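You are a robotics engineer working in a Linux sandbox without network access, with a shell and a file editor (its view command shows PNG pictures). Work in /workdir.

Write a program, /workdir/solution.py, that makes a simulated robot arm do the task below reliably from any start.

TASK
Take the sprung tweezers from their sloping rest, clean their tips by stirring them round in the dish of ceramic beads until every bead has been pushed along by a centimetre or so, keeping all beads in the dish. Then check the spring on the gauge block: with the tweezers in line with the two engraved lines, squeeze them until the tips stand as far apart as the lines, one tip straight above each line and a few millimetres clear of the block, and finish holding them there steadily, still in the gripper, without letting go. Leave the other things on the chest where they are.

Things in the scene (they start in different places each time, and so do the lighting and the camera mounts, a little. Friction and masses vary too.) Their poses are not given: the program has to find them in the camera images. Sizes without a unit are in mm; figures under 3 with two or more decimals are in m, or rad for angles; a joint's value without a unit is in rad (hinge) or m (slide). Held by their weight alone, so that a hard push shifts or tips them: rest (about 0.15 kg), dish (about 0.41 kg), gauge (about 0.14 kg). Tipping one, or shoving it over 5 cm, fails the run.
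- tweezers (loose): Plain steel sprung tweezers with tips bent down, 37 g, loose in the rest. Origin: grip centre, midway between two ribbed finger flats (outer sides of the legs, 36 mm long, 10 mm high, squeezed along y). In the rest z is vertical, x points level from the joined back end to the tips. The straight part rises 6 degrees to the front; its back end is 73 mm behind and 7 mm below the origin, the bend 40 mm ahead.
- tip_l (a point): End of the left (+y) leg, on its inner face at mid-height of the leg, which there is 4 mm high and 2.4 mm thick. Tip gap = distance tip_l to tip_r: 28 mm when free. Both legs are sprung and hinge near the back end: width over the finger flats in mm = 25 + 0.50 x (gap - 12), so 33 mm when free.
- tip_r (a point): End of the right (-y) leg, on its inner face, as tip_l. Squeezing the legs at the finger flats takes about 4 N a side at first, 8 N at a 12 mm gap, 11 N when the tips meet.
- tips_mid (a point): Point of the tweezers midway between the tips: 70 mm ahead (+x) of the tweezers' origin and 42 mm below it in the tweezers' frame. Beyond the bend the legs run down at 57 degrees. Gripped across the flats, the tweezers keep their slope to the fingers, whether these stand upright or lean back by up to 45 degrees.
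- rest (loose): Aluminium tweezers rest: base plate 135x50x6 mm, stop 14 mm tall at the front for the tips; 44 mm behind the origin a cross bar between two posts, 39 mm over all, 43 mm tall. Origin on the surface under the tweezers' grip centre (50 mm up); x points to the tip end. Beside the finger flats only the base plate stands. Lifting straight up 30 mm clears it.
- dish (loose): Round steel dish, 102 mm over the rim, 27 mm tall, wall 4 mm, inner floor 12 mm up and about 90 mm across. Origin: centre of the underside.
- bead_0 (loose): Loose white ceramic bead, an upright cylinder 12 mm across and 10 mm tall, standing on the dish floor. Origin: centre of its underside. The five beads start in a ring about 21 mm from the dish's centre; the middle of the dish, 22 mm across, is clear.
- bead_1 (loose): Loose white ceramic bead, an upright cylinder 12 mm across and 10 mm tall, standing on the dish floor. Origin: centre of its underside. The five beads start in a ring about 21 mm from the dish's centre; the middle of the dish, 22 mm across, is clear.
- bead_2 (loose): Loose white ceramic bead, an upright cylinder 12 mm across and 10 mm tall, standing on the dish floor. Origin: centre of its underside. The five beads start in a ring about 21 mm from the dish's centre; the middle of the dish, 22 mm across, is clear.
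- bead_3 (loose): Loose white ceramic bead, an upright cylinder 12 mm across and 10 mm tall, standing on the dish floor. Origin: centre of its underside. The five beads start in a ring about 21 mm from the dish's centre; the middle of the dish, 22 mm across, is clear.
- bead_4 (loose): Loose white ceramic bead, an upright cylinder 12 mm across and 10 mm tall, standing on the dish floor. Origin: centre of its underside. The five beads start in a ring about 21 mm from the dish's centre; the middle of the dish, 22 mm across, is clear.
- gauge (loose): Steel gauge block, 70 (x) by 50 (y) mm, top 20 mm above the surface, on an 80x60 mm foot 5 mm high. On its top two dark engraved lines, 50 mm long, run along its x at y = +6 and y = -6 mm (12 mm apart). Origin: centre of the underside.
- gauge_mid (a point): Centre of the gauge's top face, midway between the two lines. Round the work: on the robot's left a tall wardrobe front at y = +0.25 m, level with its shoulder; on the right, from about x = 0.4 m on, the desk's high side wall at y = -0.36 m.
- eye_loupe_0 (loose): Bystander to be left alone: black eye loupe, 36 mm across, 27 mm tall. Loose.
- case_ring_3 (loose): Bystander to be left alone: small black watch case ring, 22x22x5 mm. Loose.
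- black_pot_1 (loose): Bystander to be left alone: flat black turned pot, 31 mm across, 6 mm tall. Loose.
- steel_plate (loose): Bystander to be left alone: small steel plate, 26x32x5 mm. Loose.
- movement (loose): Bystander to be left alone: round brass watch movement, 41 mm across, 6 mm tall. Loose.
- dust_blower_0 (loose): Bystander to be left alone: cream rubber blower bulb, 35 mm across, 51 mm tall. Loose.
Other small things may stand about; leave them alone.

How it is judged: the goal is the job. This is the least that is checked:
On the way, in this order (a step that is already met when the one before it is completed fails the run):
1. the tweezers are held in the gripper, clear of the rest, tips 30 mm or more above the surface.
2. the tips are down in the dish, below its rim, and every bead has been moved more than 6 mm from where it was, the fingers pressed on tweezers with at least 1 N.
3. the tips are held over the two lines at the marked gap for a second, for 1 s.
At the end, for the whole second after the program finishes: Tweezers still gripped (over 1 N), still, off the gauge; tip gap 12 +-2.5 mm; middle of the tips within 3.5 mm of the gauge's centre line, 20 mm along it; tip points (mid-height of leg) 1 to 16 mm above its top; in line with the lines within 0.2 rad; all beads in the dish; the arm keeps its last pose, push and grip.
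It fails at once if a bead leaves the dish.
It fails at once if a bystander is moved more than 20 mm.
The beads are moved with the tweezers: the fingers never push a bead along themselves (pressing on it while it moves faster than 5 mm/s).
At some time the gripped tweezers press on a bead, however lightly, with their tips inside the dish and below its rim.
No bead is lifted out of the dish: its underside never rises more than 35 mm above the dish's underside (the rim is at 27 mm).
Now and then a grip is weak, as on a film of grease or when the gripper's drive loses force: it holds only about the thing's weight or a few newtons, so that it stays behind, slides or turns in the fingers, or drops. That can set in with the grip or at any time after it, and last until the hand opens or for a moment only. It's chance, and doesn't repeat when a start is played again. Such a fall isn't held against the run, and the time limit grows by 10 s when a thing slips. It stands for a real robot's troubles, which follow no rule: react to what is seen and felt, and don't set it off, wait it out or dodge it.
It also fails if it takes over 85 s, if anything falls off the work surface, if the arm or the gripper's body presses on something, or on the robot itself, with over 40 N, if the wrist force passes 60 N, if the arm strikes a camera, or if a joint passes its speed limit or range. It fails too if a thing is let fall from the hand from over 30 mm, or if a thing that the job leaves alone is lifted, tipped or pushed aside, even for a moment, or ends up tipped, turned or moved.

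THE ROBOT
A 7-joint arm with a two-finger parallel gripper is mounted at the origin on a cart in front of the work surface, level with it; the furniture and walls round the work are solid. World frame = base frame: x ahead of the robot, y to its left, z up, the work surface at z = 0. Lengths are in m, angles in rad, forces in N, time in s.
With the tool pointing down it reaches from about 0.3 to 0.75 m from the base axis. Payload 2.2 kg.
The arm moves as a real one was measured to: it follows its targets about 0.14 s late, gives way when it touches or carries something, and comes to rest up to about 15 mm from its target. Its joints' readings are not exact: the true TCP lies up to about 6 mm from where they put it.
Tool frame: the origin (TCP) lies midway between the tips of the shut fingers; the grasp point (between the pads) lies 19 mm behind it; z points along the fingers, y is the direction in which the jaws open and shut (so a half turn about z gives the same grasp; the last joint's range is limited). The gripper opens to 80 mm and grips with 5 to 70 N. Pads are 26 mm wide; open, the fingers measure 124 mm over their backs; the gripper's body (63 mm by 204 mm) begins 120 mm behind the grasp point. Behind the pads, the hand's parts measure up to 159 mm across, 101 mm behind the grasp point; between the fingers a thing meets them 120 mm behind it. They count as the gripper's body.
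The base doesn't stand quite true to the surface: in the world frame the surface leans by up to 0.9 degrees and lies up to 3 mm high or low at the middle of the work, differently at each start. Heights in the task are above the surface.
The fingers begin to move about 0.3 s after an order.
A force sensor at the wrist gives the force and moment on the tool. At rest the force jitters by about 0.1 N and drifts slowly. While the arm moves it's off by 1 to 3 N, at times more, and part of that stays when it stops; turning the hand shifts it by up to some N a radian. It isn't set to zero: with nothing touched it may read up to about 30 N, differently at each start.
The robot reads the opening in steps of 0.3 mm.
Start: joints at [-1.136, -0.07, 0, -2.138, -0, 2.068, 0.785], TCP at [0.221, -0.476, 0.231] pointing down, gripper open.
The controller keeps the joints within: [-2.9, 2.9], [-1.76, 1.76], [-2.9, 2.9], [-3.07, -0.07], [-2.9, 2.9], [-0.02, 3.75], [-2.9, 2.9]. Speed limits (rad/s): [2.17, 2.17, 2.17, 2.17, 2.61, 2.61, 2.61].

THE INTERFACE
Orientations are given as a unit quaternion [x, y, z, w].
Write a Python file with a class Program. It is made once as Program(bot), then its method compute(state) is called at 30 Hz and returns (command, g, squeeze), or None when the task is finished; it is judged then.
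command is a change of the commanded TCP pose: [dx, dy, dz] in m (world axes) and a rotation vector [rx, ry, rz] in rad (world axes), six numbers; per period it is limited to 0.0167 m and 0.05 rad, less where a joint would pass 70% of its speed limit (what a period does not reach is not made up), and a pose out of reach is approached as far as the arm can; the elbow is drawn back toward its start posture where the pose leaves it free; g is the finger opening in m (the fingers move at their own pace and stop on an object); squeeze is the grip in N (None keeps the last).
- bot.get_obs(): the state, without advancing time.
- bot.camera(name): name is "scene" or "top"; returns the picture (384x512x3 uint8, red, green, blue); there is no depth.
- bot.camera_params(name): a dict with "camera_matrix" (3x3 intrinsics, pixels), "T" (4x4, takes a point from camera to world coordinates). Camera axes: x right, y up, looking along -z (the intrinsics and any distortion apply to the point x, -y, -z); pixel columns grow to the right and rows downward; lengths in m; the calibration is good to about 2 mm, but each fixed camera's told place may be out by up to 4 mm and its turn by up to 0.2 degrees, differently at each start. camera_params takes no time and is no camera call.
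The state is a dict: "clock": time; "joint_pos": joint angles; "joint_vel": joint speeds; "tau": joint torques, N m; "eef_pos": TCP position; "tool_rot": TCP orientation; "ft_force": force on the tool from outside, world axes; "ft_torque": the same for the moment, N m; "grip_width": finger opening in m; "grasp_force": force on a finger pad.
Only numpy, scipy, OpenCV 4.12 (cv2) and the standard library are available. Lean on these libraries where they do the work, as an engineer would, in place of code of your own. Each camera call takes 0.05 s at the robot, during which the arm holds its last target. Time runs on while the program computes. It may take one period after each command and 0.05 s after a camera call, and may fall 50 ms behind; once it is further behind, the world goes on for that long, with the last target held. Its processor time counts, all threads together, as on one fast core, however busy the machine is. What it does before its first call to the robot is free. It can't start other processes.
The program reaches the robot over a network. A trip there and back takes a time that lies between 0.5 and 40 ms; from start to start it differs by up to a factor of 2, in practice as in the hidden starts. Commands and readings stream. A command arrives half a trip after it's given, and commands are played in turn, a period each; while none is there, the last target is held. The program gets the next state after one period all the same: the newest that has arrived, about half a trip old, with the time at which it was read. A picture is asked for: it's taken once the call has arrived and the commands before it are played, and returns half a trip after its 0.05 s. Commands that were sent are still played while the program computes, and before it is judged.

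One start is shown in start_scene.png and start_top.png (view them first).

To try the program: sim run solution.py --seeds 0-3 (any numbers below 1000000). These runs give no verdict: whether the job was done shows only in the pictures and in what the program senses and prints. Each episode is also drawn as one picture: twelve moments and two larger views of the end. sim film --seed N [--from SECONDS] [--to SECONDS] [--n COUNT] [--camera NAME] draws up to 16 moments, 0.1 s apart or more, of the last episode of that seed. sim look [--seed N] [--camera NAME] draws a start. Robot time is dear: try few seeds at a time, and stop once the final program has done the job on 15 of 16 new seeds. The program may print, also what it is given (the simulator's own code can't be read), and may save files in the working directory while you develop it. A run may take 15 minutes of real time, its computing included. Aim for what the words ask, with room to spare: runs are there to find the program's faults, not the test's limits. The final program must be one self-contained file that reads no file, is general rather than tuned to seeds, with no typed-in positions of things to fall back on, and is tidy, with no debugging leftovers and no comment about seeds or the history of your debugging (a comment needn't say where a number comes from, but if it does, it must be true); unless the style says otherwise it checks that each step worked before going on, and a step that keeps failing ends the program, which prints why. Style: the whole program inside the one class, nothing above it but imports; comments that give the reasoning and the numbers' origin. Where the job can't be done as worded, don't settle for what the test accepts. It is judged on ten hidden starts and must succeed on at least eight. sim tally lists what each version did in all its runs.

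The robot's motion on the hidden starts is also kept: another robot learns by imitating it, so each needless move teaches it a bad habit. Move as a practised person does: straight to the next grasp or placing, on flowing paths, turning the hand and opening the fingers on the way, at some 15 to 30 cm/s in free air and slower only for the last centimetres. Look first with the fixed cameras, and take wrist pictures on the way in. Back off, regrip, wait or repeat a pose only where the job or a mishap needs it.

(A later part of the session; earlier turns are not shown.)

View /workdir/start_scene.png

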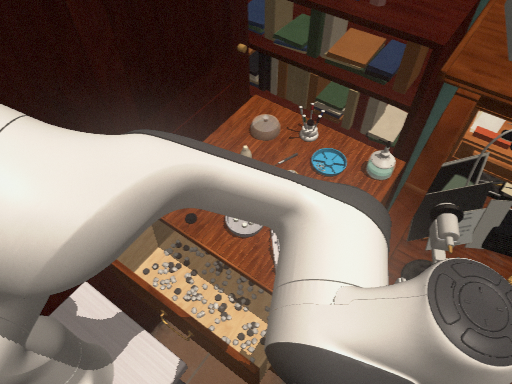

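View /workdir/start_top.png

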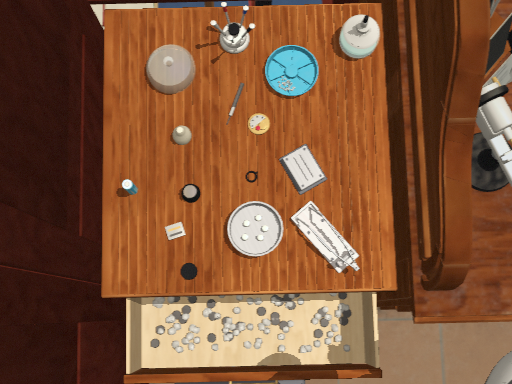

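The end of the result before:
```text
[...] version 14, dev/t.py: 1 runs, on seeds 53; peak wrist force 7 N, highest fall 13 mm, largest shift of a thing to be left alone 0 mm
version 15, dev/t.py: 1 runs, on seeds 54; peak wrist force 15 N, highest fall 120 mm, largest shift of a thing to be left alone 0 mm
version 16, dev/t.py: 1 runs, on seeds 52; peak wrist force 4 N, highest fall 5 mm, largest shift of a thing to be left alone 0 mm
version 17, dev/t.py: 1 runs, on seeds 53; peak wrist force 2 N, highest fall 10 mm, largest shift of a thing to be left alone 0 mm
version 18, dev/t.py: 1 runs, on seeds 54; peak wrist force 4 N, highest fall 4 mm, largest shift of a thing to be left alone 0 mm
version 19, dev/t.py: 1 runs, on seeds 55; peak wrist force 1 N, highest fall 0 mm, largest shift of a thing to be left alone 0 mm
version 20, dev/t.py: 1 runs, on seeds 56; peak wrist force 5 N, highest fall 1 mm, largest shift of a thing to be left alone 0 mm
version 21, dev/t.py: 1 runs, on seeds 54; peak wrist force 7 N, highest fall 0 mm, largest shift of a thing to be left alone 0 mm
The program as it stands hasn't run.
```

```bash
cd /workdir; sed -n 252,562p solution.py
```

```text
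            centre, yaw, pitch = self.find_fallen(image, near)
            if abs(centre[2] - self.GRIP_Z) < .004 and abs(pitch) < .06 and abs(yaw - self.rest[2]) < .2:
                self.berth = np.r_[centre[:2], yaw]     # they lie in the rest
                yield from self.reach_rest(via)
                return
            yield from self.pick_up(via, centre, yaw, pitch)
            sure = yield from self.put_back()
        raise self.Stop("the tweezers cannot be laid in the rest")

    def empty_handed(self):
        return self.state["grasp_force"] < .1

    def put_back(self):
        """Lay the tweezers in the rest, 6 mm short of its stop; True if they went all the way down.

        Tweezers that hang askew swivel level under a few newtons. A harder push means that they
        lie on something, and pressing on would roll them over, so the fingers then let go.
        """
        self.berth = self.rest - .006 * self.turn(self.rest[2])[:, 0]
        rot = self.hand_rot(self.berth[2], self.slope)
        tcp = np.r_[self.berth[:2], self.GRIP_Z] - rot @ self.origin
        if np.linalg.norm(tcp - self.pos) > .012:
            # Tweezers that have swung down hang up to 4 cm lower, so travel that much higher.
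            high = tcp[2] + .075
            route = [np.r_[self.pos[:2], high], np.r_[tcp[:2], high], tcp + .03 * self.UP]
            for _ in self.move(route, rot, speed=.15):
                yield
                if self.empty_handed():
                    raise self.Slip("the tweezers fell on the way back")
            yield from self.lower(tcp, 3.)
        self.opening = self.OPEN
        yield from self.pause(.6)
        return self.pos[2] - tcp[2] < .008

    def pick_up(self, via, centre, yaw, pitch):
        """Grip fallen tweezers square from above."""
        # Grip where the fingers find the most room, as close to the middle of the flats as may be.
        axes = self.turn(yaw, pitch)
        sweep = np.array([(x, y, 0) for x in np.linspace(-.018, .018, 7) for y in np.linspace(-.04, .04, 17)])

        def obstacle(x):
            points = centre + (sweep + [x, 0, 0]) @ axes.T
            heights = self.heights(points)
            heights[np.linalg.norm(points[:, :2] - self.dish[:2], axis=1) < .051] = self.RIM_Z
            return max(heights.max() + .003, (centre + axes[:, 0] * x)[2] - self.DEPTH)

        along = min(np.arange(-.018, .011, .002), key=lambda x: obstacle(x) - np.sin(pitch) * x + .2 * abs(x))
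        rot = self.hand_rot(yaw, pitch)
        tcp = centre + axes[:, 0] * along + rot @ [0, -self.aside, self.DEPTH]
        # Beside the dish stay above the beads even if the fingers miss the rim.
        tcp += rot[:, 2] * min(0, tcp[2] - obstacle(along) + .004) / np.cos(pitch)
        if tcp[1] - .102 * abs(np.cos(yaw)) - .05 * abs(np.sin(yaw)) < self.WALL_Y:
            raise self.Stop("the tweezers lie too near the wall")
        above = tcp + .04 * self.UP
        yield from self.move([via, above + .06 * self.UP, above], rot, speed=.22)
        if (yield from self.lower(tcp, 2.5)):
            yield from self.move([self.state["eef_pos"] + .002 * self.UP], rot, speed=.03, blend=.2)
        self.origin, self.slope = rot.T @ (centre - self.pos), 0.
        if (yield from self.grip()) < 1:
            raise self.Slip("the fingers missed the fallen tweezers")

    # ------------------------------------------------------------------ geometry

    @staticmethod
    def pose_of(state):
        return np.array(state["eef_pos"]), Rotation.from_quat(state["tool_rot"]).as_matrix()

    @staticmethod
    def turn(yaw, pitch=0.):
        """Axes with x at this heading, raised by the pitch."""
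        return Rotation.from_euler("ZY", [yaw, -pitch]).as_matrix()

    def hand_rot(self, yaw, lean):
        """Fingers down, jaws across the heading, the hand leaning back from it."""
        return self.turn(yaw, lean) * [1, -1, -1]

    def wall_room(self, tips_y, yaw, lean):
        """Room to the desk's wall for the wrist's cap and for the corner of the gripper's body.

        They lie about 370 and 186 mm behind the grasp point, and leaning back swings them out.
        """
        back = np.sin(lean) * np.sin(yaw)
        wrist = .37 * back + .047
        body = .186 * back + .102 * np.cos(yaw) + .028 * abs(np.sin(yaw))
        return tips_y - self.TIP[0] * np.sin(yaw) - max(wrist, body) - self.WALL_Y

    def heights(self, points):
        """Height of the dish, gauge or rest (else of the surface) under each point."""
        radius = np.linalg.norm(points[:, :2] - self.dish[:2], axis=1)
        height = np.select([radius < .046, radius < .052], [self.FLOOR_Z, self.RIM_Z])
        boxes = ((self.gauge, 0, .040, .030, .005), (self.gauge, 0, .035, .025, self.GAUGE_Z),
                 (self.rest, .010, .068, .025, .006), (self.rest, -.044, .005, .020, .042))
        for pose, middle, half_x, half_y, top in boxes:
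            x, y = ((points[:, :2] - pose[:2]) @ self.turn(pose[2])[:2, :2]).T
            height = np.maximum(height, top * ((np.abs(x - middle) < half_x) & (np.abs(y) < half_y)))
        return height

    @staticmethod
    def leg_middle(x, gap):
        """y of the left leg's middle, measured in pictures; the leg hinges 140 mm behind its tip."""
        at_12 = np.interp(x, [-.073, -.063, -.03, -.018, .018, .025, .04, .07],
                          [.0022, .0028, .009, .0105, .0105, .0098, .0091, .0074])
        return at_12 + (gap - .012) / 2 * (x + .07) / .14

    def link_frames(self, joints):
        frame, frames = np.eye(4), []
        for (a, d, sa), q in zip(self.LINKS, joints):
            ca, c, s = 1 - abs(sa), np.cos(q), np.sin(q)
            frame = frame @ [[c, -s, 0, a], [s * ca, c * ca, -sa, -sa * d], [s * sa, c * sa, ca, ca * d], [0, 0, 0, 1]]
            frames.append(frame)
        return np.array(frames)

    @staticmethod
    def jacobian(frames, point, link=6):
        axes = frames[:, :3, 2] * (np.arange(7) <= link)[:, None]
        return np.r_[np.cross(axes, point - frames[:, :3, 3]).T, axes.T]

    @staticmethod
    def difference(a, b):
        return np.r_[a[0] - b[0], Rotation.from_matrix(a[1] @ b[1].T).as_rotvec()]

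    @staticmethod
    def displaced(pose, step):
        return pose[0] + step[:3], Rotation.from_rotvec(step[3:]).as_matrix() @ pose[1]

    # ------------------------------------------------------------------ motion

    def track(self):
        """The command that makes the arm follow the wanted pose, three periods late.

        Left to itself the arm strays by 10 mm, a bead's whole height, chiefly through friction. So
        its target is set off by as much as its springs must stretch to give the torque needed, and
        mild feedback (tuned on the fitted model) takes up the rest, leaving about 1 mm.
        """
        joints, wanted = self.state["joint_pos"], (self.pos, self.rot)
        frames = self.link_frames(joints)
        jac = self.jacobian(frames, self.state["eef_pos"])
        inverse = np.linalg.pinv(jac)
        lumps = [self.jacobian(frames, frames[link, :3] @ [0, 0, offset, 1], link) for link, offset, _ in self.MASSES]
        inertia = sum(mass * lump[:3].T @ lump[:3] for (_, _, mass), lump in zip(self.MASSES, lumps))
        flange = lumps[-1]
        stiffness, damping = (own + flange.T @ shared @ flange for own, shared in (self.STIFFNESS, self.DAMPING))

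        twist = self.difference(wanted, self.past[-1][0]) * self.RATE
        accel = np.clip((twist - self.past[-1][1]) * self.RATE, -1.5, 1.5)
        due_pose, due_twist = self.past[0]
        self.past = self.past[1:] + [(wanted, twist)]
        error = self.difference(due_pose, self.pose_of(self.state))
        self.trim = np.clip(self.trim + .7 * np.clip(error, -.003, .003) / self.RATE, -.01, .01)
        feedback = .6 * error + .07 * (due_twist - jac @ self.state["joint_vel"]) + self.trim

        # Each joint's friction is taken to reverse within 1 mrad of the travel asked of it.
        rates = inverse @ twist + (np.eye(7) - inverse @ jac) @ (self.ELBOW_PULL * (self.home - joints))
        travel = (rates + inverse @ (4 * error + .05 * accel)) / self.RATE
        self.sliding = np.clip(self.sliding + travel / .001, -1, 1)
        torque = inertia @ inverse @ accel + damping @ rates + .9 * self.FRICTION * self.sliding + self.BIAS
        lead = jac @ np.linalg.solve(stiffness, torque)

        # Stay just inside the controller's limits, since what it cuts off is lost.
        step = self.difference(self.displaced(wanted, lead + feedback), self.sent)
        step /= max(1, np.abs(inverse @ step).max() / .046,
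                    np.linalg.norm(step[:3]) / .016, np.linalg.norm(step[3:]) / .048)
        self.sent = self.displaced(self.sent, step)
        return step

    def tick(self):
        """One period. The pad force changes if the flats leave the pads or the drive weakens."""
        yield
        if self.held is not None and abs(self.state["grasp_force"] / self.held - 1) > .25:
            raise self.Slip("the force on the pads changed")

    def pause(self, seconds):
        for _ in range(round(seconds * self.RATE)):
            yield from self.tick()

    def settle(self):
        """Until the TCP is within 0.8 mm and slower than 5 mm/s, a second at most."""
        for _ in range(self.RATE):
            before = self.state["eef_pos"]
            yield from self.tick()
            now = self.state["eef_pos"]
            if np.linalg.norm(now - self.pos) < .0008 and np.linalg.norm(now - before) * self.RATE < .005:
                return

    def brake(self):
        """Run out smoothly from whatever motion was broken off."""
        twist = self.past[-1][1]
        for share in np.linspace(1, 0, 8)[1:]:
            self.pos, self.rot = self.displaced((self.pos, self.rot), share * twist / self.RATE)
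            yield

    def move(self, waypoints, rot, speed, blend=.6, then_open=None):
        """Through the waypoints, turning on the way.

        The turn averages 0.8 rad/s at most and is mostly done early, as the wrist's joints must
        spin fast once the hand leans back.
        Averaging the even-paced path over the blend time rounds its corners, start and end. A new
        opening is ordered 0.3 s before the end, so that the fingers start as the hand arrives.
        """
        points, start = np.vstack([self.pos, waypoints]), self.rot
        arc = np.r_[0, np.cumsum(np.linalg.norm(np.diff(points, axis=0), axis=1))]
        swing = Rotation.from_matrix(rot @ start.T).as_rotvec()
        count = 1 + round(self.RATE * max(arc[-1] / speed, np.linalg.norm(swing) / .8))
        window = np.hanning(round(blend * self.RATE) + 2)[1:-1]
        shares = np.pad(np.linspace(0, 1, count + 1), len(window) - 1, "edge")[1:]
        columns = [np.interp(shares * arc[-1], arc, axis) for axis in points.T] + [1 - (1 - shares) ** 1.3]
        path = np.transpose([np.convolve(column, window / window.sum(), "valid") for column in columns])
        for index, row in enumerate(path):
            self.pos, self.rot = row[:3], Rotation.from_rotvec(row[3] * swing).as_matrix() @ start
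            if then_open is not None and len(path) - index <= .3 * self.RATE:
                self.opening = then_open
            yield from self.tick()

    def carry(self, tips, rot):
        """Take the tips up, across and down to a place."""
        end = tips - rot @ self.tip
        cruise = end[2] + self.CRUISE_Z - tips[2]
        yield from self.move([np.r_[self.pos[:2], cruise], np.r_[end[:2], cruise], end], rot, speed=.18)

    def touch(self, surface):
        """Lower the tips onto a surface with about 1 N, and correct their height in the hand by it.

        The wrist's moment shows the push more cleanly than its force; both must rise. The grip
        gives by 4 to 10 mm a newton, so the contact is dated back to where the rise began. This also
        tests the grip: slippery tweezers give way without a push. The surface's lean and the arm's
        error account for some 4 mm between one place and the next, so about a centimetre is a slip.
        """
        expected = (surface - self.rot @ self.tip)[2]
        lever = (self.rot @ (self.tip + [0, 0, self.FLANGE]))[:2]
        pushes, heights = [], []
        while self.pos[2] > expected - .016:
            self.pos = self.pos - min(1, (len(pushes) + 1) / 5) * .018 / self.RATE * self.UP
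            yield from self.tick()
            moment = self.state["ft_torque"]
            pushes.append((self.state["ft_force"][2], (moment[0] * lever[1] - moment[1] * lever[0]) / (lever @ lever)))
            heights.append(self.state["eef_pos"][2])
            rise = pushes - np.median(pushes, axis=0)
            if len(pushes) > 8 and (rise[-2:] > [.25, .6]).all():
                early = heights[np.flatnonzero(rise[:, 1] < .2)[-1]] - expected
                if not -.011 < early < .008:
                    break
                self.tip = self.tip - early * self.rot[2]
                return
        raise self.Slip("the tips did not meet the surface where they should")

    def lower(self, tcp, limit):
        """Straight down to the TCP's height at 3.5 cm/s; True if an upward force ended it early."""
        forces = []
        while self.pos[2] > tcp[2]:
            step = min(1, (len(forces) + 1) / 5) * .035 / self.RATE
            self.pos = self.pos - min(step, self.pos[2] - tcp[2] + 1e-6) * self.UP
            yield
            forces.append(self.state["ft_force"][2])
            if len(forces) > 5 and min(forces[-2:]) - np.median(forces[:12]) > limit:
                self.pos = np.r_[self.pos[:2], self.state["eef_pos"][2]]
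                return True
        return False

    # ------------------------------------------------------------------ vision

    def look(self):
        """A picture from the top camera, with the pose of the hand as it was taken."""
        before = self.state
        image = self.bot.camera("top")
        self.state = self.bot.get_obs()
        pos, rot = self.pose_of(self.state)
        return {"image": np.float32(image), "pos": (pos + before["eef_pos"]) / 2, "rot": rot,
                "joints": self.state["joint_pos"]}

    def watch(self, seconds):
        """Hold the squeezed tweezers still, watching the grip; the mean of the pictures taken.

        No command is sent meanwhile, for even an empty one lets the elbow creep, and the TCP with it.
        """
        views, until = [], self.state["clock"] + seconds
        while self.state["clock"] < until:
            views.append(self.look())
            # The spring should push back with some 8 N at this gap.
            if self.state["grasp_force"] < 4 or self.state["grip_width"] > self.opening + .002:
                raise self.Slip("the fingers do not hold the spring")
        return {key: np.mean([view[key] for view in views[-4:]], axis=0) for key in views[0]}

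    def project(self, points):
        pose, matrix = self.camera["T"], self.camera["camera_matrix"]
        local = (points - pose[:3, 3]) @ pose[:3, :3]
        return (np.float32(matrix[0, 2] - matrix[0, 0] * local[..., 0] / local[..., 2]),
                np.float32(matrix[1, 2] + matrix[1, 1] * local[..., 1] / local[..., 2]))

    def sample(self, image, points):
        """The picture's values at a two-dimensional array of world points."""
        return cv2.remap(image, *self.project(points), cv2.INTER_LINEAR, borderMode=cv2.BORDER_REPLICATE)

    @staticmethod
    def plane(centre, half, cell, z):
        """A level square grid of world points, x down its rows and y along them."""
        steps = np.arange(-round(half / cell), round(half / cell) + 1) * cell
        x, y = np.meshgrid(centre[0] + steps, centre[1] + steps, indexing="ij")
        return np.dstack([x, y, np.full_like(x, z)])

    def outline(self, name):
        """Points on the bright top edge of a thing, and their outward normals, in its own frame."""
        if name == "dish":
            angle = np.linspace(0, 2 * np.pi, 120, endpoint=False)
            normals = np.c_[np.cos(angle), np.sin(angle), 0 * angle]
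            return .051 * normals + self.RIM_Z * self.UP, normals
        # Pictures show the middle of the rest's base plate 10 mm ahead of the tweezers' origin.
        length, width, z, ahead = {"rest": (.135, .05, .006, .010), "gauge": (.07, .05, self.GAUGE_Z, 0)}[name]
        along, across = (np.arange(.004 - size / 2, size / 2 - .003, .002) for size in (length, width))
        rows = [(ahead + x, s * width / 2, z, 0, s, 0) for x in along for s in (-1, 1)]
        rows += [(ahead + s * length / 2, y, z, s, 0, 0) for y in across for s in (-1, 1)]
        return np.hsplit(np.array(rows), 2)
```

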